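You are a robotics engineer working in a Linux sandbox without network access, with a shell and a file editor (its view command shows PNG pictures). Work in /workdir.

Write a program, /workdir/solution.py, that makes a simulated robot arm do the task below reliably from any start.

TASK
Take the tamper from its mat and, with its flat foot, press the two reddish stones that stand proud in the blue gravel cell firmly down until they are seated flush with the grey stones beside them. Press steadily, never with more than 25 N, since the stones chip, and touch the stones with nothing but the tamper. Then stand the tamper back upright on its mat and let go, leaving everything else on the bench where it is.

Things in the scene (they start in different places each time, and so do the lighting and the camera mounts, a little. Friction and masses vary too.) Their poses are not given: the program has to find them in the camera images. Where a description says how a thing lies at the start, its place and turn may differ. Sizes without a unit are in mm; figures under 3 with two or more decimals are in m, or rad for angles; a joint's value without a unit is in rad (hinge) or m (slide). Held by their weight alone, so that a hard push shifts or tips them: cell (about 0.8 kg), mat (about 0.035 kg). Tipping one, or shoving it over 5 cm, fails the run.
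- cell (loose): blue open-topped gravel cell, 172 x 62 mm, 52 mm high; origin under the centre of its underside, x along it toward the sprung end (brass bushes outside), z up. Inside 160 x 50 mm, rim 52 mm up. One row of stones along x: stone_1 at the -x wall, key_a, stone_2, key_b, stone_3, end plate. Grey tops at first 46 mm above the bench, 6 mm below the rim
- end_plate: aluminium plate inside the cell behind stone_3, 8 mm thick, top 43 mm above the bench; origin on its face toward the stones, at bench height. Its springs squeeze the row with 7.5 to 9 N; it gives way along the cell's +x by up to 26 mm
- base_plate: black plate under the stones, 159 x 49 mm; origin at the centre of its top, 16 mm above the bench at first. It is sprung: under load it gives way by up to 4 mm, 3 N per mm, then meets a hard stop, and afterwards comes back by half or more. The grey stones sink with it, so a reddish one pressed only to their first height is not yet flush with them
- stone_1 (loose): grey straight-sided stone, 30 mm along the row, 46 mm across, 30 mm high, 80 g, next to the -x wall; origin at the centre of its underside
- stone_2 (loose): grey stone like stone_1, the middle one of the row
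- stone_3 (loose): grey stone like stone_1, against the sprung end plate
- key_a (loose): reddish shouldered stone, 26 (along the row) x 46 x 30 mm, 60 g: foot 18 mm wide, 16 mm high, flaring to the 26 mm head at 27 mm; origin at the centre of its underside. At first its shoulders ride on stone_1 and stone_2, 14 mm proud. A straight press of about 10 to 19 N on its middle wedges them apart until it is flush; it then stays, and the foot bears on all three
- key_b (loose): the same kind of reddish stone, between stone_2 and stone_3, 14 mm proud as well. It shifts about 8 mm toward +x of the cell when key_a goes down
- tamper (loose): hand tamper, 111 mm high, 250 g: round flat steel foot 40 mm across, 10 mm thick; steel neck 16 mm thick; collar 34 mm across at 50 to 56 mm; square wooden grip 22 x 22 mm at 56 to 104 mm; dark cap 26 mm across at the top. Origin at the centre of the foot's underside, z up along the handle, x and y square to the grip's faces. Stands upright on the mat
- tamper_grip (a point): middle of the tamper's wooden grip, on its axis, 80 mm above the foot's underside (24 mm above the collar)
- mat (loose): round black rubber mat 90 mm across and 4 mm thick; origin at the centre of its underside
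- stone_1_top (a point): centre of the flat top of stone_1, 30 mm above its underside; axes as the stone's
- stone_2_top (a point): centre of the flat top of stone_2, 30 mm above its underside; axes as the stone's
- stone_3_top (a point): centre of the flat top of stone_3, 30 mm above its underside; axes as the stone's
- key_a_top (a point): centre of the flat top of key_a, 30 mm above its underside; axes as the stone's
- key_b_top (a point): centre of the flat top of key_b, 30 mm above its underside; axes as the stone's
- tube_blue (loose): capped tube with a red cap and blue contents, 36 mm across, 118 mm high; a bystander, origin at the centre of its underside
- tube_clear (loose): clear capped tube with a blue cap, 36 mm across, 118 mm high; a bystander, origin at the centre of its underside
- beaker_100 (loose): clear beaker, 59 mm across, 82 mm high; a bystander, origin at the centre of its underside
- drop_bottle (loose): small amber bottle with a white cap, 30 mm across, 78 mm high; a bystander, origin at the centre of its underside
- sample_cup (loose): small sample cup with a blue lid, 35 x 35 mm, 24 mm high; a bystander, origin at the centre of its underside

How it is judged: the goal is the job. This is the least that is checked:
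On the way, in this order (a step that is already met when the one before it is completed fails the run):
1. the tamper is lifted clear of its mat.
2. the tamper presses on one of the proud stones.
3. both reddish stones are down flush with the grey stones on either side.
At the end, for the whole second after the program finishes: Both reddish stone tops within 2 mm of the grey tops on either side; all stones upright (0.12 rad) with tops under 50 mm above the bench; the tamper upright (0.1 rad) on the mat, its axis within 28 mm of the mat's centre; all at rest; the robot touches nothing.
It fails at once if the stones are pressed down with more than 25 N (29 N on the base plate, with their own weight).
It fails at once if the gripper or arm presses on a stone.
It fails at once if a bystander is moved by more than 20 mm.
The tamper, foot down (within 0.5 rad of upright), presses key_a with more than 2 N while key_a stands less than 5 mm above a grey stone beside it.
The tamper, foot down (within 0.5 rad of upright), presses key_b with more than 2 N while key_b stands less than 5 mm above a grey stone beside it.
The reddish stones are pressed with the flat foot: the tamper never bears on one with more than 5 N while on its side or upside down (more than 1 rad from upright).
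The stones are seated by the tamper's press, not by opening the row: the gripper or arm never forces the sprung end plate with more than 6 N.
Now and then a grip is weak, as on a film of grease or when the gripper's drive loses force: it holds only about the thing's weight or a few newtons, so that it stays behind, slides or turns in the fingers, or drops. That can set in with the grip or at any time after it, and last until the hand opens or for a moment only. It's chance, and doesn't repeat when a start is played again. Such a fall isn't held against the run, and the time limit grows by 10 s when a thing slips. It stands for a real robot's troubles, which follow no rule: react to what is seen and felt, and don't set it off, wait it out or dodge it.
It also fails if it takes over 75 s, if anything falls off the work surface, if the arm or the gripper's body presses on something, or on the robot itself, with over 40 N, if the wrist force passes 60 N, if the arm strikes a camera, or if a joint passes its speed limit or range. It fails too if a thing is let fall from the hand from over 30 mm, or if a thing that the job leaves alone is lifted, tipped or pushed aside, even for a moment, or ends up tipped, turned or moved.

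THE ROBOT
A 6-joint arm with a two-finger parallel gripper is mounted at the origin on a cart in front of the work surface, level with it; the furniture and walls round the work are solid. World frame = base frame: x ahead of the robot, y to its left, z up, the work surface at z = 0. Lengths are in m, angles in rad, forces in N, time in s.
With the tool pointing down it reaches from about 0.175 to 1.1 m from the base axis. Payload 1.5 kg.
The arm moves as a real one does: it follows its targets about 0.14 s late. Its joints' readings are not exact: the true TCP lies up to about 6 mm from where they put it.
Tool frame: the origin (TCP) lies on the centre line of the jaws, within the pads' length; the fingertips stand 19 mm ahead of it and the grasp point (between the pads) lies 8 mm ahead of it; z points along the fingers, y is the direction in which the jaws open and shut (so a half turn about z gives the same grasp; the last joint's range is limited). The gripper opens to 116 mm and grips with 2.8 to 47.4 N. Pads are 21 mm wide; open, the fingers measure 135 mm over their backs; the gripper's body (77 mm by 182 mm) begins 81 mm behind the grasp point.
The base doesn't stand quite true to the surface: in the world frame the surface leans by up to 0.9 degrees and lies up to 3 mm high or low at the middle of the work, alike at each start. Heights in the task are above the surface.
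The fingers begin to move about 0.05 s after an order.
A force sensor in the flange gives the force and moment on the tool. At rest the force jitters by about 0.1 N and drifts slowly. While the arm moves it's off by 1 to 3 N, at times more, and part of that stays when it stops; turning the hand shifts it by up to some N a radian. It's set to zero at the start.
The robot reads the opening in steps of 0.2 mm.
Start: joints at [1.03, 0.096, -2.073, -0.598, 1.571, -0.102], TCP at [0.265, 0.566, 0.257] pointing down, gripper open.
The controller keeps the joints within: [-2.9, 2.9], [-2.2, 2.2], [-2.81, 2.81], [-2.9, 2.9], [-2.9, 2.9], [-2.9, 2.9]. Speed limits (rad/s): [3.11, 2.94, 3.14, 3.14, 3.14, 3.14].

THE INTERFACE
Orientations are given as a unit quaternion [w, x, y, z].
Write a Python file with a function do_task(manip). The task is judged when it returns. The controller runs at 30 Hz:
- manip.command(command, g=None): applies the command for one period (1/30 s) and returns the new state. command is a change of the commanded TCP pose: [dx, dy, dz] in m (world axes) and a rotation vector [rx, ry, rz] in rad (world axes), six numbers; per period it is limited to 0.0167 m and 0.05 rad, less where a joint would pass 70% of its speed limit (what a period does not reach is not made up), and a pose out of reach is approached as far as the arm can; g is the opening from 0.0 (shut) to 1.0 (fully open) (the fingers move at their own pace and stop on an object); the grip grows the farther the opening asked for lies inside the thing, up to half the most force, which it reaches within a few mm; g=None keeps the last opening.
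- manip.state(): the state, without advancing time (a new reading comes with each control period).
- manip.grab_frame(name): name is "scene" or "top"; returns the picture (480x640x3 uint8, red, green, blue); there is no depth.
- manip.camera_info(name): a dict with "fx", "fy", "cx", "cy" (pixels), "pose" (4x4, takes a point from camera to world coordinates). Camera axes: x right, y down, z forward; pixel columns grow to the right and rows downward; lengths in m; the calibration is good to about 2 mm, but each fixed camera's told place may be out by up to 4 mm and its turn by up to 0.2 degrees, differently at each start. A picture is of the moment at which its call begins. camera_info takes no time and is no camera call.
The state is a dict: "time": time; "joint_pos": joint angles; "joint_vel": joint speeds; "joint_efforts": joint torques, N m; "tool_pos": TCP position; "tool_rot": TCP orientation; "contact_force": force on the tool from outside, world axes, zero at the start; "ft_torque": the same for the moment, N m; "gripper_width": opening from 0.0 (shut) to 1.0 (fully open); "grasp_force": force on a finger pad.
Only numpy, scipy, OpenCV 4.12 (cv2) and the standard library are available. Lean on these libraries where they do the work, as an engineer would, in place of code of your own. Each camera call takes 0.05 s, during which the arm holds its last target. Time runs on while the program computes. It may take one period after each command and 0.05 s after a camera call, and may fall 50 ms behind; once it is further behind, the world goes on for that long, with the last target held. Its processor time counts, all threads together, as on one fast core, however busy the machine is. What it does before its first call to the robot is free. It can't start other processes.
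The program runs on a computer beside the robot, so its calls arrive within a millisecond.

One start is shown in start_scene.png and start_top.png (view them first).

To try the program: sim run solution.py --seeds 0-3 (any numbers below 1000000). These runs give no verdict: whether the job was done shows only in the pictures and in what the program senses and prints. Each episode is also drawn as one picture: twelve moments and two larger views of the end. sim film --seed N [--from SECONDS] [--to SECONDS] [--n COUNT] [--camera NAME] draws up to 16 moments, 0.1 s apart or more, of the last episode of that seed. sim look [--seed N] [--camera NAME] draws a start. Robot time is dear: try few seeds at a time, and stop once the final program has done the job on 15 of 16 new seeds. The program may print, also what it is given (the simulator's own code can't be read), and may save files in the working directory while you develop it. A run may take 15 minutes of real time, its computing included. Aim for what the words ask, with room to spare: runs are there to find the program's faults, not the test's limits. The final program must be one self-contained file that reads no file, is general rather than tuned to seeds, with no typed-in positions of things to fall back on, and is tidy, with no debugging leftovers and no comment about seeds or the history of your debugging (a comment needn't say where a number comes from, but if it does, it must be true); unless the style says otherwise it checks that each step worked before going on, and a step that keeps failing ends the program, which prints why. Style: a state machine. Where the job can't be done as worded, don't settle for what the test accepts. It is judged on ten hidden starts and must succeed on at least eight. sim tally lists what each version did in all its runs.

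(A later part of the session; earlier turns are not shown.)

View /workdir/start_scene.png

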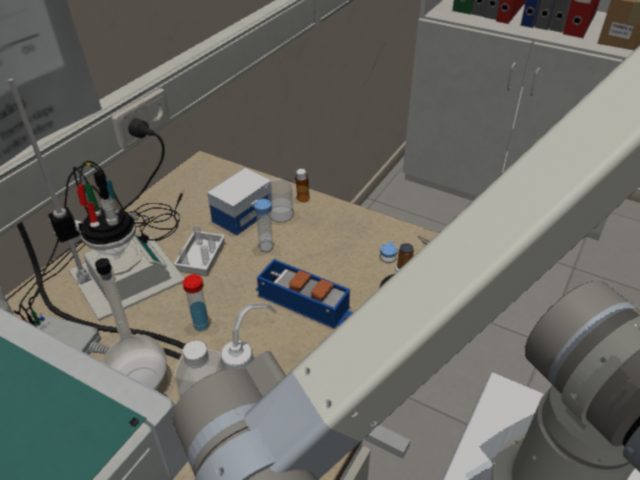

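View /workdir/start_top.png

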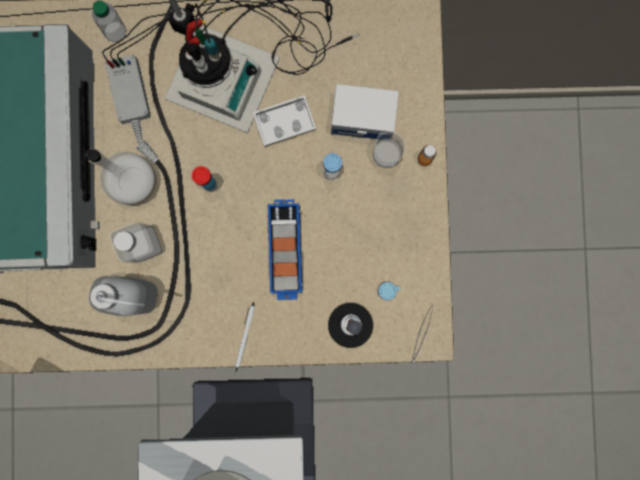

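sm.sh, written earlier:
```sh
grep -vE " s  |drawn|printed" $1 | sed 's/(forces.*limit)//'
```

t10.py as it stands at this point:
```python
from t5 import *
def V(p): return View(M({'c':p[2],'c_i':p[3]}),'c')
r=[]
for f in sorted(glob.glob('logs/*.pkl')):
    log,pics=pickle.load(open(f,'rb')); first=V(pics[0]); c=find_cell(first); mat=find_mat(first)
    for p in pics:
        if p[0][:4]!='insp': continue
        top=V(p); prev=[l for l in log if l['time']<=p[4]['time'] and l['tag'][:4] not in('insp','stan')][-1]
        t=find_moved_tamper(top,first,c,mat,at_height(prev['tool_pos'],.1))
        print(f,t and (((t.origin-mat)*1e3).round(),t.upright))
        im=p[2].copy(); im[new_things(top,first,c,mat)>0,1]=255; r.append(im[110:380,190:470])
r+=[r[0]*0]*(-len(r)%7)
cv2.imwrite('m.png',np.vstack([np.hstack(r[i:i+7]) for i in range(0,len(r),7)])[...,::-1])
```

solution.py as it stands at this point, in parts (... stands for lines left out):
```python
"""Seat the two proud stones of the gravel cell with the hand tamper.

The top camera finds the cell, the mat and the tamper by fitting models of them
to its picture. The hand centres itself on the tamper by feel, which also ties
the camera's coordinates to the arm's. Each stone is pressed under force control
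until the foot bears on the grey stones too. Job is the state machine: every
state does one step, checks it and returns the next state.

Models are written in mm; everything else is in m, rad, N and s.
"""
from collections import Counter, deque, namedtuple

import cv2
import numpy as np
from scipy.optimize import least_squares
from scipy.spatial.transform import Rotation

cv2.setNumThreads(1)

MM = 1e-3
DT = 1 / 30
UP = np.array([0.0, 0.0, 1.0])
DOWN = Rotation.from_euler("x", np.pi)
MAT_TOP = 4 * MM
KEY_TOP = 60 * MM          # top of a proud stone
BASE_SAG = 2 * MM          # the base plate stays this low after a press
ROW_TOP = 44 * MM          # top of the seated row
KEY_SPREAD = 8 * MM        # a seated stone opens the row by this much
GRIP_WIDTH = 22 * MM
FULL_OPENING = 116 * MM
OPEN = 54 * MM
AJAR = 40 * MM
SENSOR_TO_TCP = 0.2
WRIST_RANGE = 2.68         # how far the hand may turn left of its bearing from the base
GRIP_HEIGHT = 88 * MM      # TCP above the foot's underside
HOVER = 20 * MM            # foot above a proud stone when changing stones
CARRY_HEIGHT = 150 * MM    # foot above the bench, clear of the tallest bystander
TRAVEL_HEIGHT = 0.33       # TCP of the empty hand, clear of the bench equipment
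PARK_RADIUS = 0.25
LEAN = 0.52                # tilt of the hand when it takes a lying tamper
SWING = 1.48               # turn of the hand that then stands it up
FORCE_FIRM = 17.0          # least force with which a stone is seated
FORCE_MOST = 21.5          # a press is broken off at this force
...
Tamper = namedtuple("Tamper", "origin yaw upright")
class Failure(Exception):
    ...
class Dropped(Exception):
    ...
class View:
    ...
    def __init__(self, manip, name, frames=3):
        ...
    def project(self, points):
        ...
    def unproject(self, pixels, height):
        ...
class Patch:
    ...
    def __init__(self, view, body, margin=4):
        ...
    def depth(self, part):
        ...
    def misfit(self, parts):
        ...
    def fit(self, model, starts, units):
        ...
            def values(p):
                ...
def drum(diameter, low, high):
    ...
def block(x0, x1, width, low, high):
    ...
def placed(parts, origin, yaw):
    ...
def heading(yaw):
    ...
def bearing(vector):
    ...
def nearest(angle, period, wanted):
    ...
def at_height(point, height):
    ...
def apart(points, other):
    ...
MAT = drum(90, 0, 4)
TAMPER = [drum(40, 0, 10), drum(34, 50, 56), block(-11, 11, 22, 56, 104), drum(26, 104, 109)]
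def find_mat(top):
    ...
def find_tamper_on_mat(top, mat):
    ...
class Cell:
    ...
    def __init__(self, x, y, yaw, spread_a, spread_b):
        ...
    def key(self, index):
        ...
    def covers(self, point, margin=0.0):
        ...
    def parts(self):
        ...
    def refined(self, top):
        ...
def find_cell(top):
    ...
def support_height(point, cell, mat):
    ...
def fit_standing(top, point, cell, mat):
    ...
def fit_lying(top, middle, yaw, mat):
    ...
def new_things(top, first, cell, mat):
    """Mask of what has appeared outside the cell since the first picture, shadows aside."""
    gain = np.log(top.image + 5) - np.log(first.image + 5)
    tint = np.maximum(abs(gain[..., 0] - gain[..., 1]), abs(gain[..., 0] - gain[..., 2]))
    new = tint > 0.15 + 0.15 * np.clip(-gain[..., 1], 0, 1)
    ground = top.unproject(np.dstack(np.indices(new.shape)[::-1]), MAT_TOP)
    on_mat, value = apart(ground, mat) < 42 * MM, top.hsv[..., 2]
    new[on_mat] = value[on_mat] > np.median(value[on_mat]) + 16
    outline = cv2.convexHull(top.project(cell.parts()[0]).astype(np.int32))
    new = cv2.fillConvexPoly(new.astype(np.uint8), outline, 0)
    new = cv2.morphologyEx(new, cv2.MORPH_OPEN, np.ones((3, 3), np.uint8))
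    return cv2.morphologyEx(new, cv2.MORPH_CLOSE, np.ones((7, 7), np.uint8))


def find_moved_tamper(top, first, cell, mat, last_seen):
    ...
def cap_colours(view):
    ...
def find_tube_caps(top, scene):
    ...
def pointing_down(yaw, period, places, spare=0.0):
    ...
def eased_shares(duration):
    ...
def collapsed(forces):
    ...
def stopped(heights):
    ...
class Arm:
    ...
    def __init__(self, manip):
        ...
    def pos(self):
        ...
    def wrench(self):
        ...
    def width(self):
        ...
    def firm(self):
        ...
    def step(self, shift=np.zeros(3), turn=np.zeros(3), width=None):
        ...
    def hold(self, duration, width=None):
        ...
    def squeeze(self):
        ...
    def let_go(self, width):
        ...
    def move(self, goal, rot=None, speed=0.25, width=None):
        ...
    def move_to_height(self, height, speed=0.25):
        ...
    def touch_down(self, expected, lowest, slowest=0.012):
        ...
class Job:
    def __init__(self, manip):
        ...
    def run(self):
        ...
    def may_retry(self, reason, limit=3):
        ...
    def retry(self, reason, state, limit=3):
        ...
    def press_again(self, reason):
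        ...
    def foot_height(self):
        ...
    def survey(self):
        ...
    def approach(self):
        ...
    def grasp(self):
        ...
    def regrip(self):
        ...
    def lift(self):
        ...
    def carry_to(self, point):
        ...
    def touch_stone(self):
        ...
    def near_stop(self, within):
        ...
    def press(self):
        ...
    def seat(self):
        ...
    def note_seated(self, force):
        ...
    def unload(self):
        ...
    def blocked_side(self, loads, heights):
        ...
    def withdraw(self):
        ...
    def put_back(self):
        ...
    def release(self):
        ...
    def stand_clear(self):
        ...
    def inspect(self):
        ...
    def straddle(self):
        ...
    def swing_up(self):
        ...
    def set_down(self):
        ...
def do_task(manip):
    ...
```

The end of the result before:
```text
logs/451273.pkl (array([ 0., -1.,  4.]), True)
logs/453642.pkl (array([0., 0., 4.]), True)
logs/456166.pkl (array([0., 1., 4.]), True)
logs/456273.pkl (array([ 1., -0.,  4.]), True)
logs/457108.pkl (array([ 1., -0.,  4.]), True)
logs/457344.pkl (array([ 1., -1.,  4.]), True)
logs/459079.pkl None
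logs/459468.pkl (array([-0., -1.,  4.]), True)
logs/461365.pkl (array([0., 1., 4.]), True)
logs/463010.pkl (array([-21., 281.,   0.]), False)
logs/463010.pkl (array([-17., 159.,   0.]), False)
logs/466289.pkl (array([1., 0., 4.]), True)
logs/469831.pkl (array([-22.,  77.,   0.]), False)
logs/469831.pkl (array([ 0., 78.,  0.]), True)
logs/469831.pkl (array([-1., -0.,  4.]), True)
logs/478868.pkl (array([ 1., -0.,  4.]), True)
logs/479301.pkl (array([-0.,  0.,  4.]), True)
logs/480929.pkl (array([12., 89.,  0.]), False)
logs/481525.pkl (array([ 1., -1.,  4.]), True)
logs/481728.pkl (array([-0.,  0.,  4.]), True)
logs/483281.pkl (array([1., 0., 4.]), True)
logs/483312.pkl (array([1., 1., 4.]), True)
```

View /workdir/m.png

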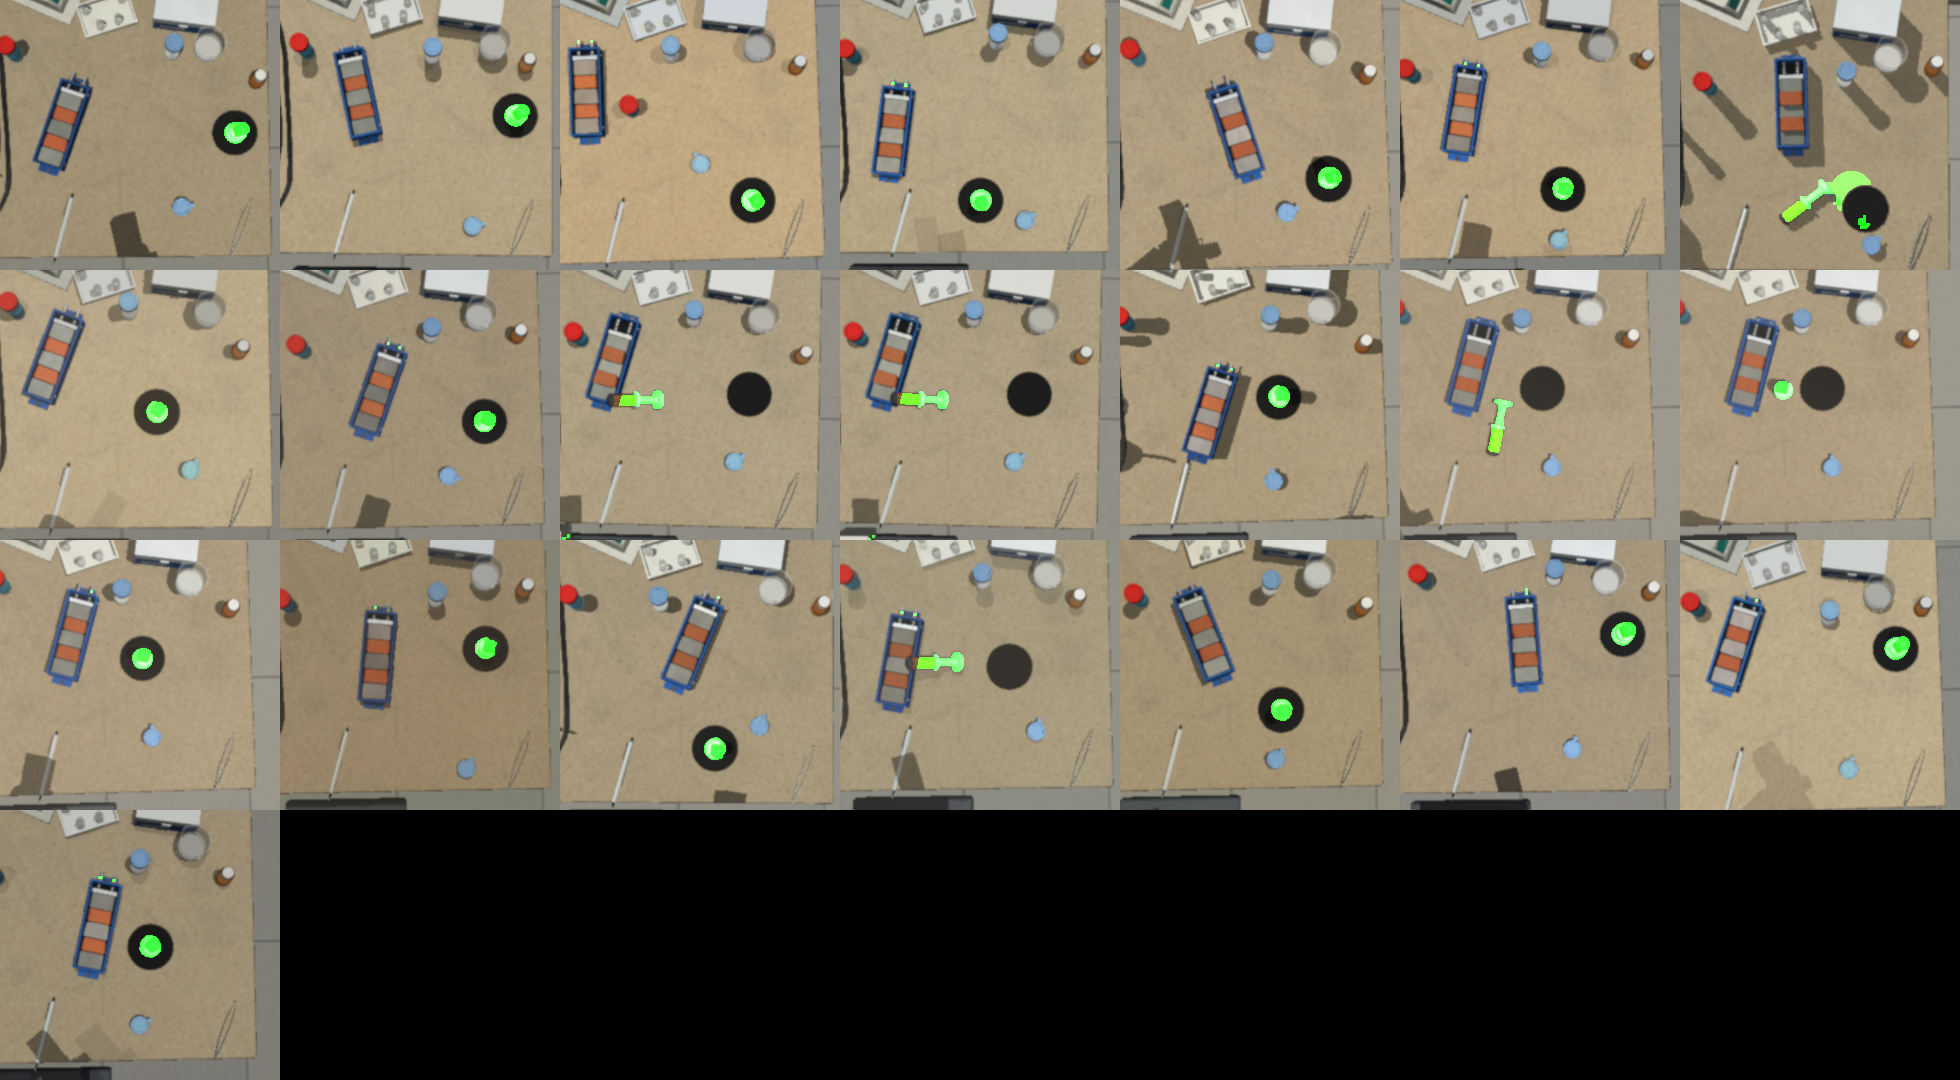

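```bash
cd /workdir; python3 - <<'E'
s=open('solution.py').read()
def between(a,b,t):
    global s
    i=s.index(a); j=s.index(b,i); s=s[:i]+t+s[j:]
between("    gain = np.log(top.image","    outline = cv2.convexHull(top.project(cell",'''    ground = top.unproject(np.dstack(np.indices(top.image.shape[:2])[::-1]), MAT_TOP)
    from_mat, from_first_mat = apart(ground, mat), apart(ground, find_mat(first))
    bare = first.image.copy()   # with the mat painted out, as it may have shifted
    bare[from_first_mat < 48 * MM] = np.median(bare[abs(from_first_mat - 55 * MM) < 5 * MM], axis=0)
    gain = np.log(top.image + 5) - np.log(bare + 5)
    tint = np.maximum(abs(gain[..., 0] - gain[..., 1]), abs(gain[..., 0] - gain[..., 2]))
    new = (tint > 0.15 + 0.15 * np.clip(-gain[..., 1], 0, 1)) & (from_mat > 47 * MM)
    on_mat, value = from_mat < 42 * MM, top.hsv[..., 2]
    new[on_mat] = value[on_mat] > np.median(value[on_mat]) + 16
''')
between("the camera's coordinates to the arm's.","Models are","""the camera's coordinates to the arm's. Each stone is pressed under force control
until the foot bears on the grey stones too. Job is the state machine: every
state does one step, checks it and returns the next state.

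    survey > approach > grasp > lift > (touch_stone > press > seat > withdraw) twice
    > put_back > release > stand_clear > inspect

A slip leads to regrip; a drop to inspect and, if the tamper has fallen over, on to
straddle > swing_up > set_down.

""")
open('solution.py','w').write(s)
E
sed -i 's/        t=find_moved/        m2=find_mat(top); mat=mat if m2 is None else m2\n        t=find_moved/' t10.py; python3 t10.py; sed -n 1,70p solution.py; sed -n '/^# ---* arm/,$p' solution.py; awk 'length>100' solution.py
```

```text
logs/451273.pkl (array([ 0., -1.,  4.]), True)
logs/453642.pkl (array([0., 0., 4.]), True)
logs/456166.pkl (array([0., 1., 4.]), True)
logs/456273.pkl (array([ 1., -0.,  4.]), True)
logs/457108.pkl (array([ 1., -0.,  4.]), True)
logs/457344.pkl (array([ 1., -1.,  4.]), True)
logs/459079.pkl (array([44., 74.,  0.]), False)
logs/459468.pkl (array([-0., -1.,  4.]), True)
logs/461365.pkl (array([0., 1., 4.]), True)
logs/463010.pkl (array([-21., 281.,   0.]), False)
logs/463010.pkl (array([-17., 159.,   0.]), False)
logs/466289.pkl (array([1., 0., 4.]), True)
logs/469831.pkl (array([-22.,  77.,   0.]), False)
logs/469831.pkl (array([ 0., 78.,  0.]), True)
logs/469831.pkl (array([-0., -0.,  4.]), True)
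logs/478868.pkl (array([ 1., -0.,  4.]), True)
logs/479301.pkl (array([-0.,  0.,  4.]), True)
logs/480929.pkl (array([12., 87.,  0.]), False)
logs/481525.pkl (array([ 1., -1.,  4.]), True)
logs/481728.pkl (array([-0.,  0.,  4.]), True)
logs/483281.pkl (array([1., 0., 4.]), True)
logs/483312.pkl (array([1., 1., 4.]), True)
"""Seat the two proud stones of the gravel cell with the hand tamper.

The top camera finds the cell, the mat and the tamper by fitting models of them
to its picture. The hand centres itself on the tamper by feel, which also ties
the camera's coordinates to the arm's. Each stone is pressed under force control
until the foot bears on the grey stones too. Job is the state machine: every
state does one step, checks it and returns the next state.

    survey > approach > grasp > lift > (touch_stone > press > seat > withdraw) twice
    > put_back > release > stand_clear > inspect

A slip leads to regrip; a drop to inspect and, if the tamper has fallen over, on to
straddle > swing_up > set_down.

Models are written in mm; everything else is in m, rad, N and s.
"""
from collections import Counter, deque, namedtuple

import cv2
import numpy as np
from scipy.optimize import least_squares
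from scipy.spatial.transform import Rotation

cv2.setNumThreads(1)

MM = 1e-3
DT = 1 / 30
UP = np.array([0.0, 0.0, 1.0])
DOWN = Rotation.from_euler("x", np.pi)

MAT_TOP = 4 * MM
KEY_TOP = 60 * MM          # top of a proud stone
BASE_SAG = 2 * MM          # the base plate stays this low after a press
ROW_TOP = 44 * MM          # top of the seated row
KEY_SPREAD = 8 * MM        # a seated stone opens the row by this much
GRIP_WIDTH = 22 * MM

FULL_OPENING = 116 * MM
OPEN = 54 * MM
AJAR = 40 * MM
SENSOR_TO_TCP = 0.2
WRIST_RANGE = 2.68         # how far the hand may turn left of its bearing from the base

GRIP_HEIGHT = 88 * MM      # TCP above the foot's underside
HOVER = 20 * MM            # foot above a proud stone when changing stones
CARRY_HEIGHT = 150 * MM    # foot above the bench, clear of the tallest bystander
TRAVEL_HEIGHT = 0.33       # TCP of the empty hand, clear of the bench equipment
PARK_RADIUS = 0.25
LEAN = 0.52                # tilt of the hand when it takes a lying tamper
SWING = 1.48               # turn of the hand that then stands it up

FORCE_FIRM = 17.0          # least force with which a stone is seated
FORCE_MOST = 21.5          # a press is broken off at this force

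# yaw is the turn of the grip's faces if upright, else the direction from foot to cap.
Tamper = namedtuple("Tamper", "origin yaw upright")


class Failure(Exception):
    """The job cannot go on; the message says why."""


class Dropped(Exception):
    """The jaws have closed on nothing while they should hold the tamper."""


# ------------------------------------------------------------------ vision

class View:
    """A camera's picture, averaged over a few frames, with its calibration."""
# --------------------------------------------------------------------- arm

def pointing_down(yaw, period, places, spare=0.0):
    """The hand turned to yaw, give or take whole periods, with its jaws opening about
    along x, as far as the last joint's range allows at all the places."""
    wanted = min(np.pi / 2, min(map(bearing, places)) + WRIST_RANGE - spare - period / 2)
    return Rotation.from_euler("z", nearest(yaw, period, wanted)) * DOWN


def eased_shares(duration):
    """The share of a move that falls to each period, easing in and out."""
    phase = np.linspace(0, 1, round(duration / DT) + 1)
    return np.diff(phase ** 2 * (3 - 2 * phase))


def collapsed(forces):
    """Whether a force, logged once a period, has just fallen sharply."""
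    return forces[-1] < max(forces[-5:]) - 5


def stopped(heights):
    """Whether a descent, logged once a period, has come to a halt."""
    return len(heights) > 8 and heights[-8] - heights[-1] < 0.05 * MM


class Arm:
    """Keeps track of the commanded pose and offers smooth and guarded moves."""

    def __init__(self, manip):
        self.manip = manip
        self.state = manip.state()
        self.target = self.pos
        self.rot = Rotation.from_quat(self.state["tool_rot"], scalar_first=True)
        self.trail = deque(maxlen=20)   # recent targets
        self.loaded = False             # whether the jaws should be holding the tamper

    @property
    def pos(self):
        return np.array(self.state["tool_pos"])

    @property
    def wrench(self):
        return np.r_[self.state["contact_force"], self.state["ft_torque"]]

    @property
    def width(self):
        return self.state["gripper_width"] * FULL_OPENING

    @property
    def firm(self):
        return self.state["grasp_force"] > 16

    def step(self, shift=np.zeros(3), turn=np.zeros(3), width=None):
        opening = None if width is None else width / FULL_OPENING
        self.state = self.manip.command(np.r_[shift, turn], opening)
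        self.target = self.target + shift
        self.rot = Rotation.from_rotvec(turn) * self.rot
        self.trail.append(self.target)
        if np.linalg.norm(np.array(self.trail) - self.pos, axis=1).min() > 25 * MM:
            raise Failure("the arm does not follow its path")
        if self.loaded and self.width < GRIP_WIDTH - 4 * MM:
            self.loaded = False
            raise Dropped

    def hold(self, duration, width=None):
        """Stand still; returns the mean wrench over the later half of the time."""
        readings = []
        for _ in range(round(duration / DT)):
            self.step(width=width)
            readings.append(self.wrench)
        return np.mean(readings[len(readings) // 2:], axis=0)

    def squeeze(self):
        for width in np.arange(self.width, GRIP_WIDTH - 4 * MM, -MM):
            self.step(width=width)
        self.hold(0.3, width=0)

    def let_go(self, width):
        self.loaded = False
        self.hold(0.35 if self.width > GRIP_WIDTH - 2 * MM else 0.6, width)

    def move(self, goal, rot=None, speed=0.25, width=None):
        """Move in a straight line at the given mean speed."""
        shift = goal - self.target
        distance = np.linalg.norm(shift)
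        # Blending Euler angles never turns the hand through the last joint's blind side.
        angles = (self.rot * DOWN).as_euler("xyz")
        change = np.zeros(3) if rot is None else (rot * DOWN).as_euler("xyz") - angles
        duration = max(distance / speed, 2 * np.sqrt(distance), np.linalg.norm(change) / 0.9, 0.2)
        for share in eased_shares(duration):
            angles = angles + share * change
            turn = Rotation.from_euler("xyz", angles) * DOWN * self.rot.inv()
            self.step(share * shift, turn.as_rotvec(), width)

    def move_to_height(self, height, speed=0.25):
        self.move(at_height(self.target, height), speed=speed)

    def touch_down(self, expected, lowest, slowest=0.012):
        """Sink, slowly near the expected height, until something bears.

        Returns the TCP's height at the touch (None if there was none) and the
        wrench from just before it.
        """
        readings = [self.hold(0.3)] * 8
        deadline = self.state["time"] + 8
        while self.target[2] > lowest and self.state["time"] < deadline:
            speed = np.clip(3 * (self.target[2] - expected - 4 * MM), slowest, 0.035)
            self.step(-speed * DT * UP)
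            free = np.median(readings[-18:], axis=0)
            if self.wrench[2] - free[2] > 2.2:
                height = self.pos[2]
                self.step((height - self.target[2]) * UP)
                if self.hold(0.2)[2] - free[2] > 1.5:
                    return height, free
            readings.append(self.wrench)
        return None, readings[-1]


# ----------------------------------------------------------- state machine

class Job:
    def __init__(self, manip):
        self.manip = manip
        self.arm = Arm(manip)
        self.setbacks = Counter()
        self.first = None            # top view at the start
        self.cell = self.mat = self.tamper = None
        self.first_spread = None     # the row's opening as measured at the start
        self.proud = [0, 1]          # reddish stones still to be pressed
        self.touched = set()         # those whose height is no longer the first one
        self.offset = np.zeros(3)    # from the foot's place in the picture to the TCP's
        self.trim = np.zeros(3)      # correction of the aim after meeting the rim
        self.support = None          # height of what the tamper stands on when grasped
        self.reach = None            # from the foot's underside up to the TCP
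        self.gauged = True           # whether the reach is known to a few mm
        self.empty = None            # wrench without the tamper
        self.hanging = None          # wrench with the tamper hanging free
        self.wedge_force = None      # what it took to wedge the present stone in
        self.last_seen = None        # where the hand last had the tamper
        self.verdict = None          # why the pressing was given up, if it was

    def run(self):
        state = self.survey
        while state is not None:
            print(f"{self.arm.state['time']:5.1f} s  {state.__name__}")
            try:
                state = state()
            except Dropped:
                state = self.retry("the tamper slipped out of the hand", self.stand_clear)

    def may_retry(self, reason, limit=3):
        print(f"         {reason}")
        self.setbacks[reason] += 1
        return self.setbacks[reason] <= limit

    def retry(self, reason, state, limit=3):
        if not self.may_retry(reason, limit):
            raise Failure(reason)
        return state

    def press_again(self, reason):
        """Back off for another try, or to put the tamper away if it keeps failing."""
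        if not self.may_retry(reason):
            self.proud, self.verdict = [], reason
        return self.withdraw

    def foot_height(self):
        return self.arm.pos[2] - self.reach

    def survey(self):
        top = self.first = View(self.manip, "top")
        self.cell, self.mat = find_cell(top), find_mat(top)
        if self.cell is None or self.mat is None:
            return self.retry("the cell or the mat is not to be seen", self.survey)
        self.tamper = find_tamper_on_mat(top, self.mat)
        if self.tamper is None:
            return self.retry("the tamper is not to be seen on its mat", self.survey)
        self.first_spread = self.cell.spread.sum()
        return self.approach

    def approach(self):
        """Bring the open jaws round the grip, square to two of its faces."""
        arm = self.arm
        self.support = self.tamper.origin[2]
        self.gauged = self.support < ROW_TOP
        goal = self.tamper.origin + self.offset + GRIP_HEIGHT * UP
        rot = pointing_down(self.tamper.yaw, np.pi / 2, [goal, self.mat, self.cell.origin])
        if arm.target[2] < TRAVEL_HEIGHT - MM:
            arm.move(at_height(0.9 * arm.target + 0.1 * goal, TRAVEL_HEIGHT))
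        arm.move(at_height(goal, TRAVEL_HEIGHT), rot, speed=0.3, width=OPEN)
        arm.move(goal + 55 * MM * UP)
        touch, _ = arm.touch_down(0.0, goal[2] + 22 * MM)
        if touch is not None:
            return self.retry("the fingers met something above the grip", self.stand_clear)
        arm.move(goal, speed=0.06)
        return self.grasp

    def grasp(self):
        """Close until one finger touches, centre the hand on the grip, then squeeze."""
        arm = self.arm
        self.empty = arm.hold(0.4)
        jaw = arm.rot.apply([0, 1, 0])
        for width in np.arange(arm.width, GRIP_WIDTH, -0.8 * MM):
            arm.step(width=width)
            moment = (arm.wrench - self.empty)[3:] @ np.cross(-UP, jaw)
            if abs(moment) > 0.06:
                shift = np.sign(moment) * (arm.width - GRIP_WIDTH) / 2 * jaw
                arm.move(at_height(arm.pos + shift, arm.target[2]), width=arm.width + 2 * MM)
                arm.hold(0.25)
                break
        arm.squeeze()
        if arm.width < GRIP_WIDTH - 2 * MM:
            arm.let_go(OPEN)
            return self.retry("the jaws missed the grip", self.stand_clear)
        if arm.width > GRIP_WIDTH + 2 * MM:
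            on_corners = arm.width > GRIP_WIDTH + 5 * MM
            arm.let_go(AJAR)
            if on_corners:
                arm.move(arm.target, Rotation.from_euler("z", -0.6) * arm.rot)
            return self.retry("the grip is not square in the jaws", self.grasp)
        if not arm.firm:
            return self.retry("the grip is weak", self.regrip, limit=5)
        if self.tamper is not None:
            self.offset = at_height(arm.pos - self.tamper.origin, 0)
        self.reach = arm.pos[2] - self.support
        self.tamper, arm.loaded = None, True
        return self.lift

    def regrip(self):
        """The tamper stands between the fingers: open them and go back to the grip."""
        self.arm.let_go(AJAR)
        self.arm.move_to_height(self.support + GRIP_HEIGHT, speed=0.05)
        return self.grasp

    def lift(self):
        """Raise the tamper a little and feel whether its weight came along."""
        arm = self.arm
        arm.move(arm.target + 12 * MM * UP, speed=0.03)
        if self.empty[2] - arm.hold(0.4)[2] < 1.5 or not arm.firm:
            return self.retry("the tamper stayed behind", self.regrip, limit=5)
        return self.touch_stone if self.proud else self.put_back

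    def carry_to(self, point):
        """Bring the foot above the point, with room for having slid in the fingers."""
        arm = self.arm
        goal = point + self.offset + self.reach * UP
        here = arm.target - self.offset
        if apart(here, point) < 30 * MM or (self.cell.covers(here) and self.cell.covers(point)):
            if arm.target[2] < goal[2] + HOVER - MM:
                arm.move_to_height(goal[2] + HOVER, speed=0.04)
            arm.move(goal + HOVER * UP, speed=0.1)
        else:
            arm.move_to_height(CARRY_HEIGHT + self.reach)
            arm.move(at_height(goal, arm.target[2]))
            arm.move(goal + 45 * MM * UP)

    def touch_stone(self):
        arm, index = self.arm, self.proud[0]
        self.carry_to(self.cell.key(index) + self.trim + KEY_TOP * UP)
        top = KEY_TOP - (BASE_SAG if self.touched else 0)
        touch, self.hanging = arm.touch_down(top + self.reach, ROW_TOP + self.reach - 20 * MM)
        if touch is None:
            return self.press_again("the foot met nothing")
        early = touch - self.reach - top
        if early > 9 * MM or not arm.firm:
            self.support, self.gauged = top, False
            return self.retry("the tamper slid in the fingers", self.regrip)
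        if index not in self.touched:
            self.touched.add(index)
            if early > -4.5 * MM:
                self.reach += early
            else:
                self.gauged = False
        return self.press

    def near_stop(self, within):
        """Whether the foot may be this close to its height with the row on its hard stop."""
        doubt = 0 if self.gauged else 11 * MM
        return self.foot_height() < ROW_TOP - BASE_SAG + within + doubt

    def press(self):
        """Wedge the stone in, more slowly as the force grows and giving way sideways."""
        arm = self.arm
        loads, forces, heights, peak = [], [], [], 0.0
        for _ in range(round(25 / DT)):
            loads.append(arm.wrench - self.hanging)
            forces.append(loads[-1][2])
            heights.append(self.foot_height())
            if not arm.firm or heights[-1] < ROW_TOP - 22 * MM:
                return self.retry("the grip is weak", self.unload, limit=5)
            if collapsed(forces):   # the stone's shoulders have passed the grey stones
                self.wedge_force = peak
                return self.seat
            peak = max(peak, np.mean(forces[-3:]))
            if peak > FORCE_MOST or (peak > FORCE_FIRM and stopped(heights)):
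                break
            sink = np.clip(0.5 * (20.5 - peak), 0.9, 7)
            sideways = loads[-1][:2] - np.clip(loads[-1][:2], -0.5, 0.5)
            if self.near_stop(4 * MM):
                sink, sideways = np.clip(0.4 * (20.5 - peak), 0.9, 3), np.zeros(2)
            arm.step(np.r_[np.clip(0.8 * sideways, -sink, sink), -sink] * MM * DT)
        else:
            return self.press_again("the stone does not come to a stop")
        if self.near_stop(1.2 * MM):
            return self.note_seated(peak)
        self.trim -= 4 * MM * self.blocked_side(np.array(loads), np.array(heights))
        return self.press_again("the foot stopped short of the grey stones")

    def seat(self):
        """Creep on until the foot bears on all three stones, harder than the wedging took."""
        arm = self.arm
        enough = np.clip(self.wedge_force + 1.5, FORCE_FIRM, FORCE_MOST - 2)
        start, forces, heights = self.foot_height(), [], []
        arm.hold(0.3)
        for _ in range(round(10 / DT)):
            forces.append(arm.wrench[2] - self.hanging[2])
            heights.append(self.foot_height())
            force = np.mean(forces[-3:])
            if collapsed(forces):
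                return self.retry("the force fell once more", self.seat, limit=8)
            if not arm.firm or start - heights[-1] > 6.5 * MM or not self.near_stop(4 * MM):
                break
            bears = force > enough or (force > FORCE_FIRM and stopped(heights))
            if bears and self.near_stop(1.2 * MM):
                return self.note_seated(force)
            if force > FORCE_MOST - 1:
                return self.press_again("the foot stopped short of the grey stones")
            arm.step(-np.clip(0.3 * (17 - force), 0.7, 3) * MM * DT * UP)
        return self.retry("the grip gave way rather than the stone", self.press, limit=8)

    def note_seated(self, force):
        print(f"         seated: foot {self.foot_height() / MM:.1f} mm up, {force:.1f} N")
        self.cell.spread[self.proud.pop(0)] = KEY_SPREAD
        self.reach = self.arm.pos[2] - (ROW_TOP - BASE_SAG)
        self.gauged = True
        return self.withdraw

    def unload(self):
        """Take the load off the stone, which rises a little, before gripping anew."""
        self.support = max(self.foot_height(), ROW_TOP) + 2 * BASE_SAG
        self.gauged = False
        self.arm.move_to_height(self.arm.pos[2] + 3 * MM)
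        return self.regrip

    def blocked_side(self, loads, heights):
        """Direction to the side of the rim that took the load off the stone, if one did."""
        moving = loads[heights > heights[-1] + 0.4 * MM]
        if len(moving) == 0:
            return np.zeros(3)
        added = loads[-3:].mean(0) - moving[-8:].mean(0)
        moment = added[3:] - np.cross(-(SENSOR_TO_TCP + self.reach) * UP, added[:3])
        roll = moment @ heading(self.cell.yaw)
        return np.sign(roll) * (abs(roll) > 0.03) * heading(self.cell.yaw + np.pi / 2)

    def withdraw(self):
        arm = self.arm
        height = np.clip(self.foot_height() + BASE_SAG, ROW_TOP, KEY_TOP)
        arm.move_to_height(KEY_TOP + HOVER + self.reach, speed=0.035)
        if arm.hold(0.3)[2] - self.hanging[2] > 1.6:
            self.support = height
            arm.move_to_height(height + self.reach + 12 * MM, speed=0.035)
            arm.touch_down(height + self.reach, height + self.reach - 4 * MM)
            return self.retry("the tamper stayed behind", self.regrip, limit=5)
        return self.touch_stone if self.proud else self.put_back

    def put_back(self):
        self.carry_to(self.mat + MAT_TOP * UP)
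        touch, _ = self.arm.touch_down(MAT_TOP + self.reach + 8 * MM, GRIP_HEIGHT - 22 * MM)
        if touch is None:
            return self.retry("the foot did not meet the mat", self.put_back)
        return self.release

    def release(self):
        self.arm.let_go(OPEN)
        if self.arm.width < AJAR:
            return self.retry("the hand does not open", self.release)
        self.arm.move(self.arm.target + 55 * MM * UP, speed=0.1)
        return self.stand_clear

    def stand_clear(self):
        """Take the hand out of the top camera's view of the bench."""
        arm = self.arm
        self.last_seen = at_height(arm.pos - self.offset, 0.1)
        arm.move_to_height(TRAVEL_HEIGHT)
        park = at_height(PARK_RADIUS * heading(bearing(arm.target)), TRAVEL_HEIGHT)
        yaw = min(bearing(arm.rot.apply([1, 0, 0])), bearing(park) + WRIST_RANGE - 0.4)
        arm.move(park, Rotation.from_euler("z", yaw) * DOWN, width=OPEN)
        arm.hold(0.2)
        return self.inspect

    def inspect(self):
        """See where the tamper is and whether the row has opened by both stones."""
        top = View(self.manip, "top")
        mat = find_mat(top)
        if mat is not None:
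            self.mat = mat
        self.cell = self.cell.refined(top)
        self.tamper = find_moved_tamper(top, self.first, self.cell, self.mat, self.last_seen)
        if self.tamper is None:
            return self.retry("the tamper is not to be seen", self.inspect)
        if not self.tamper.upright:
            return self.retry("the tamper lies on its side", self.straddle)
        off_centre = apart(self.tamper.origin, self.mat)
        if self.proud or off_centre > 18 * MM:
            return self.retry("the tamper has to be fetched again", self.approach)
        if self.verdict:
            raise Failure(self.verdict)
        opened = self.cell.spread.sum() - self.first_spread
        print(f"         row opened by {opened / MM:.1f} mm, "
              f"tamper {off_centre / MM:.1f} mm from the mat's centre")
        if opened < 2 * KEY_SPREAD - 1.8 * MM:
            self.proud = [0, 1]
            return self.retry("a stone still stands proud", self.approach, limit=1)
        return None

    def straddle(self):
        """Bring the open jaws round the lying tamper's grip, the hand leaning toward its cap."""
        arm, along = self.arm, heading(self.tamper.yaw)
        axis = np.cross(along, UP)
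        grip = self.tamper.origin + 82 * MM * along
        caps = find_tube_caps(self.first, View(self.manip, "scene")) - grip
        if (any(self.cell.covers(grip + side * 25 * MM * axis, 16 * MM) for side in (-1, 0, 1))
                or np.any((abs(caps @ along + 0.05) < 0.16) & (abs(caps @ axis) < 0.096))):
            raise Failure("the tamper lies where the hand has no room")
        lean = Rotation.from_rotvec(-LEAN * axis)
        rot = lean * pointing_down(self.tamper.yaw, np.pi, [grip], spare=0.8)
        goal = grip + self.offset + 15 * MM * UP + lean.apply(8 * MM * UP)
        arm.move(at_height(goal, 0.25), rot, width=AJAR + 6 * MM)
        arm.move(goal + 35 * MM * UP)
        touch, _ = arm.touch_down(goal[2] + 3 * MM, goal[2] - 12 * MM, slowest=0.004)
        if touch is None or touch > goal[2] + 14 * MM:
            return self.retry("the fingers did not get round the lying tamper", self.stand_clear)
        arm.move_to_height(touch + 6 * MM)
        arm.move_to_height(touch + 0.5 * MM)
        return self.swing_up

    def swing_up(self):
        """Turn the tamper about the rim of its foot until it can only settle upright."""
        arm, along = self.arm, heading(self.tamper.yaw)
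        axis = np.cross(along, UP)
        arm.squeeze()
        if arm.width < GRIP_WIDTH - 2 * MM:
            return self.retry("the jaws missed the grip", self.release)
        arm.loaded = True
        pivot = at_height(self.tamper.origin + self.offset, arm.target[2] - 22 * MM)
        lever = arm.target - pivot
        if self.cell.covers(self.tamper.origin - 20 * MM * along, 32 * MM):
            pivot = pivot + 35 * MM * along + 6 * MM * UP   # make room for the foot
            arm.move(pivot + lever, speed=0.06)
        for share in eased_shares(2.4):
            turn = share * SWING * axis
            lever = Rotation.from_rotvec(turn).apply(lever)
            pivot = pivot + share * 6 * MM * UP
            arm.step(pivot + lever - arm.target, turn)
        return self.set_down

    def set_down(self):
        touch, _ = self.arm.touch_down(self.arm.pos[2], self.arm.pos[2] - 25 * MM)
        if touch is None:
            return self.retry("the foot did not meet the bench", self.set_down, limit=1)
        return self.release


def do_task(manip):
    try:
        Job(manip).run()
        print("done: both stones are seated and the tamper stands on its mat")
    except Failure as failure:
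        print(f"stopped: {failure}")
```

```bash
cd /workdir; python3 - <<'E'
s=open('solution.py').read()
def rep(a,b):
    global s
    assert s.count(a)==1,(s.count(a),a); s=s.replace(a,b)
rep('''< 1.5 or not arm.firm:
            return self.retry("the tamper stayed behind", self.regrip, limit=5)
''','''< 1.5:
            return self.retry("the tamper stayed behind", self.regrip, limit=5)
        if not arm.firm:
            arm.touch_down(arm.pos[2], self.support + self.reach - 4 * MM)
            return self.retry("the grip is weak", self.regrip, limit=5)
''')
rep("        if self.near_stop(1.2 * MM):\n","        if self.near_stop(2 * MM):\n")
rep('''            bears = force > enough or (force > FORCE_FIRM and stopped(heights))
            if bears and self.near_stop(1.2 * MM):
                return self.note_seated(force)
            if force > FORCE_MOST - 1:
''','''            bears = force > enough or (force > FORCE_FIRM and stopped(heights))
            at_limit = force > FORCE_MOST - 1
            if bears and self.near_stop(2 * MM if at_limit else 1.2 * MM):
                return self.note_seated(force)
            if at_limit:
''')
open('solution.py','w').write(s)
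E
sim run solution.py --seeds 100-107 > f1.txt; sh sm.sh f1.txt
```

```text
seed 100: ran (49.43 s, 0.47 s of it while the program computed)
  peaks : {'wrist_N': 16.49, 'joint_speed': 0.38}
             seated: foot 41.5 mm up, 18.8 N
             seated: foot 41.7 mm up, 18.2 N
             row opened by 15.8 mm, tamper 0.9 mm from the mat's centre
    done: both stones are seated and the tamper stands on its mat
seed 101: ran (45.31 s, 0.41 s of it while the program computed)
  peaks : {'wrist_N': 15.49, 'joint_speed': 0.5}
             seated: foot 41.9 mm up, 17.0 N
             seated: foot 41.4 mm up, 17.2 N
             row opened by 15.8 mm, tamper 2.0 mm from the mat's centre
    done: both stones are seated and the tamper stands on its mat
seed 102: ran (58.03 s, 0.53 s of it while the program computed)
  peaks : {'wrist_N': 17.27, 'joint_speed': 0.38}
             seated: foot 41.8 mm up, 19.6 N
             seated: foot 41.9 mm up, 17.4 N
             row opened by 16.2 mm, tamper 1.1 mm from the mat's centre
    done: both stones are seated and the tamper stands on its mat
seed 103: ran (45.06 s, 0.39 s of it while the program computed)
  peaks : {'wrist_N': 16.28, 'joint_speed': 0.41}
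             seated: foot 41.6 mm up, 17.2 N
             seated: foot 41.4 mm up, 17.2 N
             row opened by 17.2 mm, tamper 0.6 mm from the mat's centre
    done: both stones are seated and the tamper stands on its mat
seed 104: ran (47.01 s, 0.54 s of it while the program computed)
  peaks : {'wrist_N': 15.34, 'joint_speed': 0.39}
             seated: foot 42.4 mm up, 18.0 N
             seated: foot 41.9 mm up, 17.8 N
             row opened by 15.7 mm, tamper 2.0 mm from the mat's centre
    done: both stones are seated and the tamper stands on its mat
seed 105: ran (50.76 s, 0.59 s of it while the program computed)
  peaks : {'wrist_N': 17.07, 'joint_speed': 0.44}
             seated: foot 41.6 mm up, 19.5 N
             seated: foot 41.9 mm up, 18.0 N
             row opened by 18.0 mm, tamper 1.4 mm from the mat's centre
    done: both stones are seated and the tamper stands on its mat
seed 106: ran (52.69 s, 0.46 s of it while the program computed)
  peaks : {'wrist_N': 17.63, 'joint_speed': 0.39}
             seated: foot 41.7 mm up, 19.5 N
             seated: foot 41.9 mm up, 18.8 N
             row opened by 17.3 mm, tamper 0.7 mm from the mat's centre
    done: both stones are seated and the tamper stands on its mat
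seed 107: ran (46.41 s, 0.81 s of it while the program computed)
  peaks : {'wrist_N': 16.32, 'joint_speed': 0.4}
             seated: foot 41.6 mm up, 17.5 N
             seated: foot 41.7 mm up, 17.9 N
             row opened by 16.3 mm, tamper 0.9 mm from the mat's centre
    done: both stones are seated and the tamper stands on its mat
8 run
```

```bash
cd /workdir; sim run solution.py --seeds 108-115 > f2.txt; sh sm.sh f2.txt
python3 - <<'E'
import cv2,re,numpy as np
P=re.findall(r'picture: (\S+)',open('f1.txt').read()+open('f2.txt').read())
I=[cv2.imread(p) for p in P]
g=lambda r:np.vstack([np.hstack(r[i:i+4]) for i in range(0,len(r),4)])
cv2.imwrite('m.png',g([cv2.resize(i[825:1015,770:1040],None,fx=1.8,fy=1.8,interpolation=cv2.INTER_CUBIC) for i in I]))
E
```

View /workdir/m.png

```text
seed 108: ran (53.47 s, 0.73 s of it while the program computed)
  peaks : {'wrist_N': 16.66, 'joint_speed': 0.37}
             the grip gave way rather than the stone
             seated: foot 33.2 mm up, 17.2 N
             the tamper slid in the fingers
             seated: foot 42.2 mm up, 17.2 N
             row opened by 16.3 mm, tamper 0.1 mm from the mat's centre
    done: both stones are seated and the tamper stands on its mat
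seed 109: ran (45.96 s, 0.53 s of it while the program computed)
  peaks : {'wrist_N': 15.86, 'joint_speed': 0.4}
             seated: foot 41.6 mm up, 17.1 N
             seated: foot 41.6 mm up, 17.1 N
             row opened by 16.2 mm, tamper 1.1 mm from the mat's centre
    done: both stones are seated and the tamper stands on its mat
seed 110: ran (46.41 s, 0.44 s of it while the program computed)
  peaks : {'wrist_N': 15.89, 'joint_speed': 0.38}
             seated: foot 41.7 mm up, 17.5 N
             seated: foot 41.5 mm up, 17.1 N
             row opened by 17.1 mm, tamper 0.9 mm from the mat's centre
    done: both stones are seated and the tamper stands on its mat
seed 111: ran (44.89 s, 0.36 s of it while the program computed)
  peaks : {'wrist_N': 14.89, 'joint_speed': 0.5}
             seated: foot 41.7 mm up, 17.0 N
             seated: foot 41.5 mm up, 17.1 N
             row opened by 17.0 mm, tamper 2.0 mm from the mat's centre
    done: both stones are seated and the tamper stands on its mat
seed 112: ran (51.76 s, 0.69 s of it while the program computed)
  peaks : {'wrist_N': 20.96, 'joint_speed': 0.41}
             seated: foot 41.6 mm up, 19.6 N
             seated: foot 42.0 mm up, 18.4 N
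             row opened by 16.2 mm, tamper 0.5 mm from the mat's centre
    done: both stones are seated and the tamper stands on its mat
seed 113: ran (50.25 s, 1.65 s of it while the program computed)
  peaks : {'wrist_N': 17.9, 'joint_speed': 0.57}
             seated: foot 41.6 mm up, 19.5 N
             seated: foot 41.9 mm up, 18.4 N
             row opened by 16.4 mm, tamper 1.5 mm from the mat's centre
    done: both stones are seated and the tamper stands on its mat
seed 114: ran (46.93 s, 1.19 s of it while the program computed)
  peaks : {'wrist_N': 16.13, 'joint_speed': 0.49}
             seated: foot 41.7 mm up, 17.6 N
             seated: foot 41.6 mm up, 18.0 N
             row opened by 16.8 mm, tamper 1.2 mm from the mat's centre
    done: both stones are seated and the tamper stands on its mat
seed 115: ran (50.59 s, 0.56 s of it while the program computed)
  peaks : {'wrist_N': 17.56, 'joint_speed': 0.39}
             seated: foot 41.7 mm up, 18.7 N
             seated: foot 41.9 mm up, 18.5 N
             row opened by 17.0 mm, tamper 1.0 mm from the mat's centre
    done: both stones are seated and the tamper stands on its mat
8 run
```

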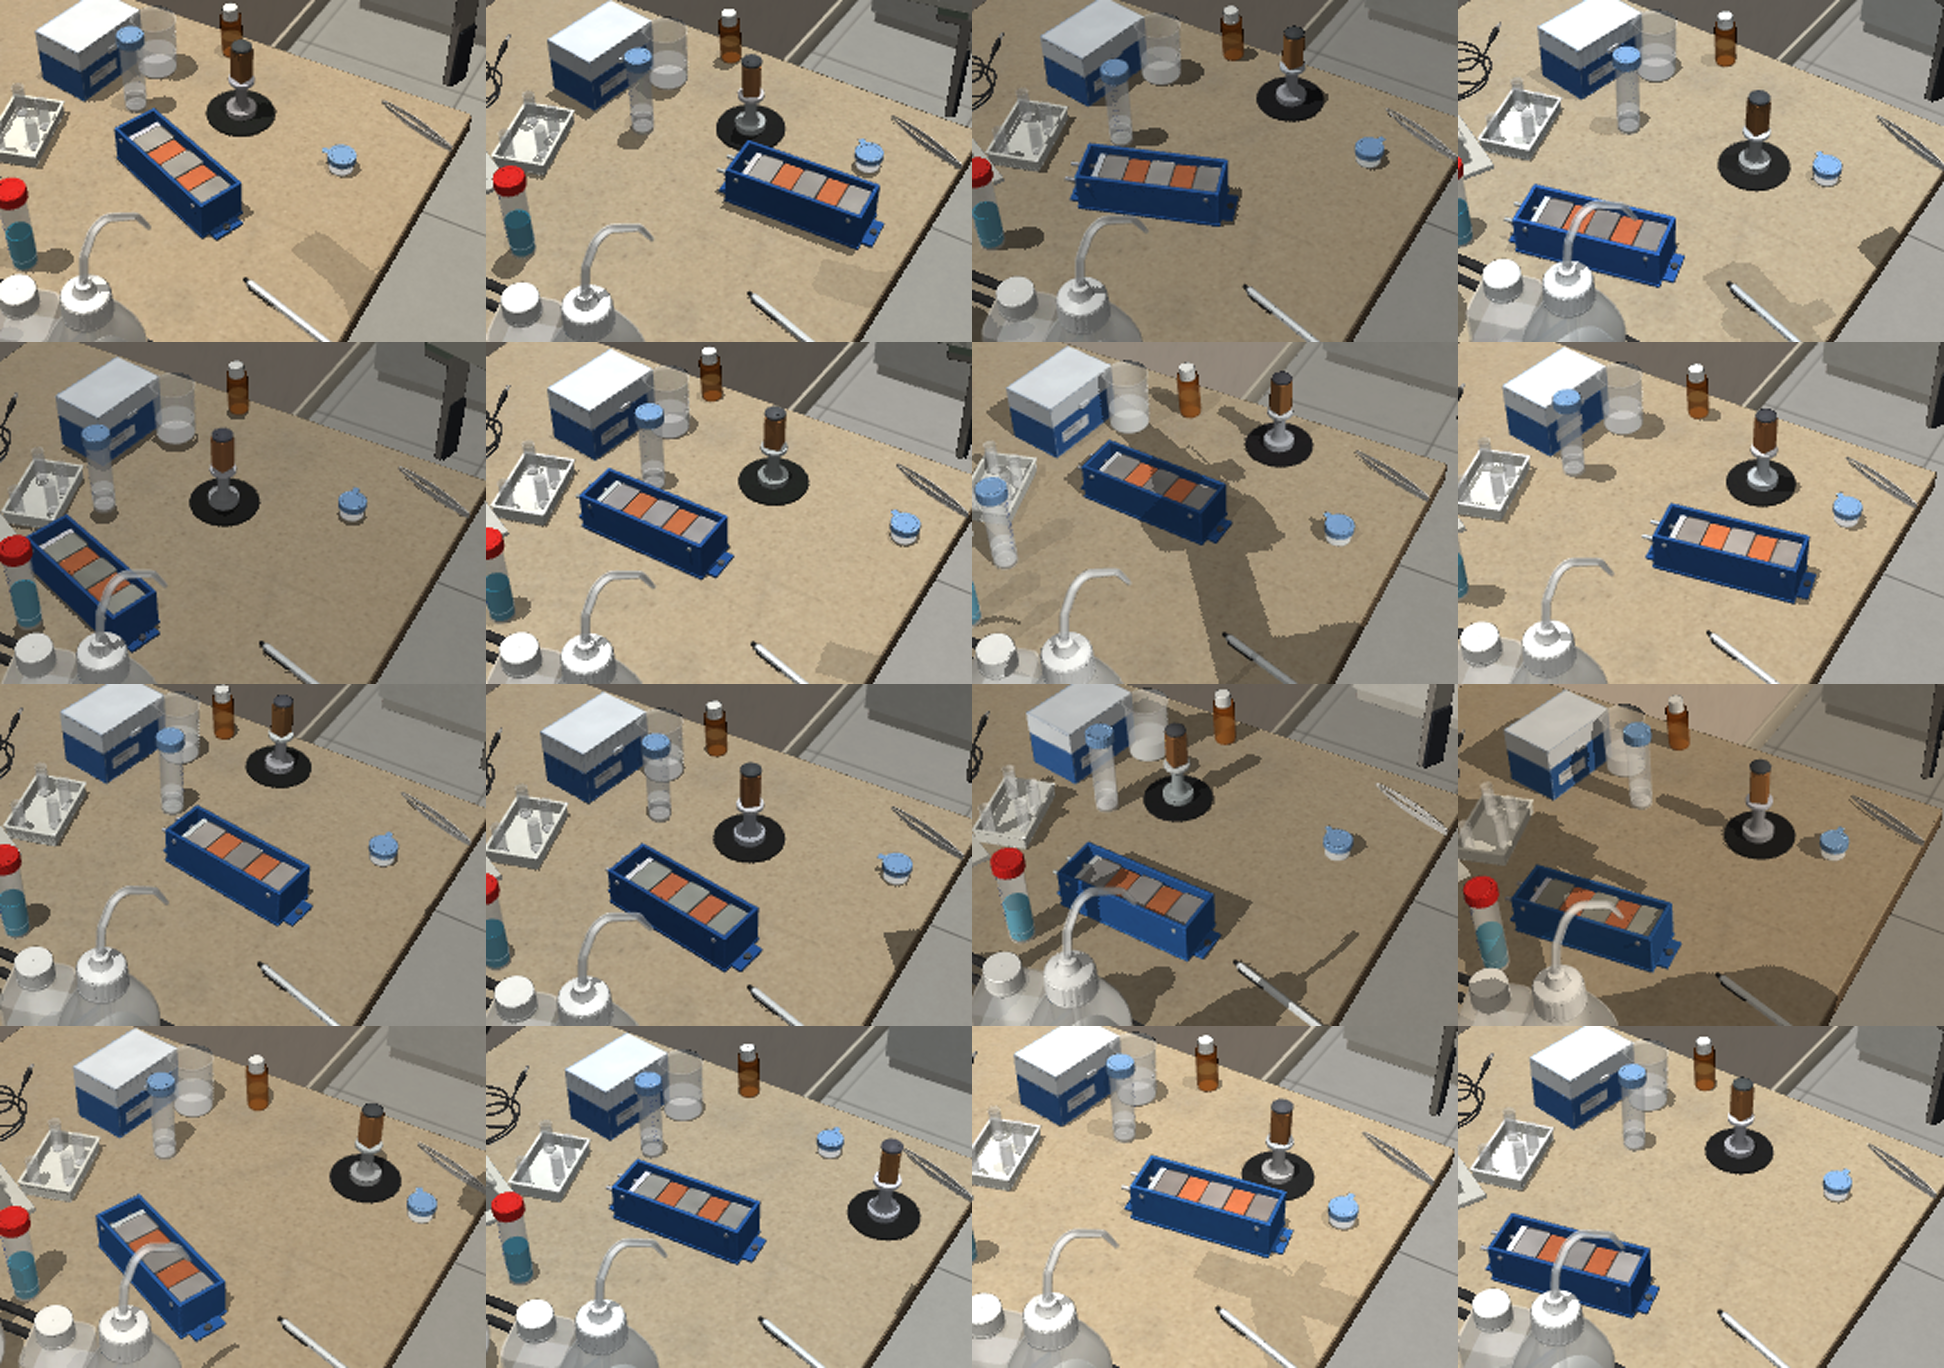

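```bash
cd /workdir; mkdir -p scratch; mv d e logs t[0-9]*.py probe*.py vis.py mont.py lg.py dev.py inj.* wrap.txt tail.txt sm.sh r.txt f1.txt f2.txt m.png m2.png scratch/; rm -rf __pycache__; grep -nE "seed|open\(|pickle" solution.py; wc -l solution.py; ls; sim tally | tail -30
```

```text
825 solution.py
pics
scratch
solution.py
start_scene.png
start_top.png
versions 1-1: 16 runs
version 2, probe2.py: 2 runs, on seeds 0-1; peak wrist force 17 N, highest fall 0 mm, largest shift of a thing to be left alone 0 mm
version 3, dev.py: 8 runs, on seeds 0-7; peak wrist force 22 N, highest fall 0 mm, largest shift of a thing to be left alone 0 mm
version 4, dev.py: 12 runs, on seeds 8-19; peak wrist force 22 N, highest fall 0 mm, largest shift of a thing to be left alone 0 mm
version 5, inj.py: 1 runs, on seeds 6; peak wrist force 52 N, highest fall 0 mm, largest shift of a thing to be left alone 0 mm
version 6, inj.py: 1 runs, on seeds 6; peak wrist force 15 N, highest fall 0 mm, largest shift of a thing to be left alone 0 mm
version 7, dev.py: 8 runs, on seeds 9-16; peak wrist force 23 N, highest fall 0 mm, largest shift of a thing to be left alone 0 mm
version 8, inj.py: 8 runs, on seeds 9-16; peak wrist force 51 N, highest fall 103 mm, largest shift of a thing to be left alone 5 mm
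version 9, inj.py: 8 runs, on seeds 9-16; peak wrist force 18 N, highest fall 100 mm, largest shift of a thing to be left alone 3 mm
version 10, inj.py: 4 runs, on seeds 10-13; peak wrist force 15 N, highest fall 116 mm, largest shift of a thing to be left alone 39 mm
version 11, inj.py: 4 runs, on seeds 10-13; peak wrist force 16 N, highest fall 125 mm, largest shift of a thing to be left alone 5 mm
version 12, inj.py: 4 runs, on seeds 8-11; peak wrist force 20 N, highest fall 106 mm, largest shift of a thing to be left alone 0 mm
version 13, solution.py as it stands: 16 runs, on seeds 100-115; peak wrist force 21 N, highest fall 0 mm, largest shift of a thing to be left alone 1 mm
```

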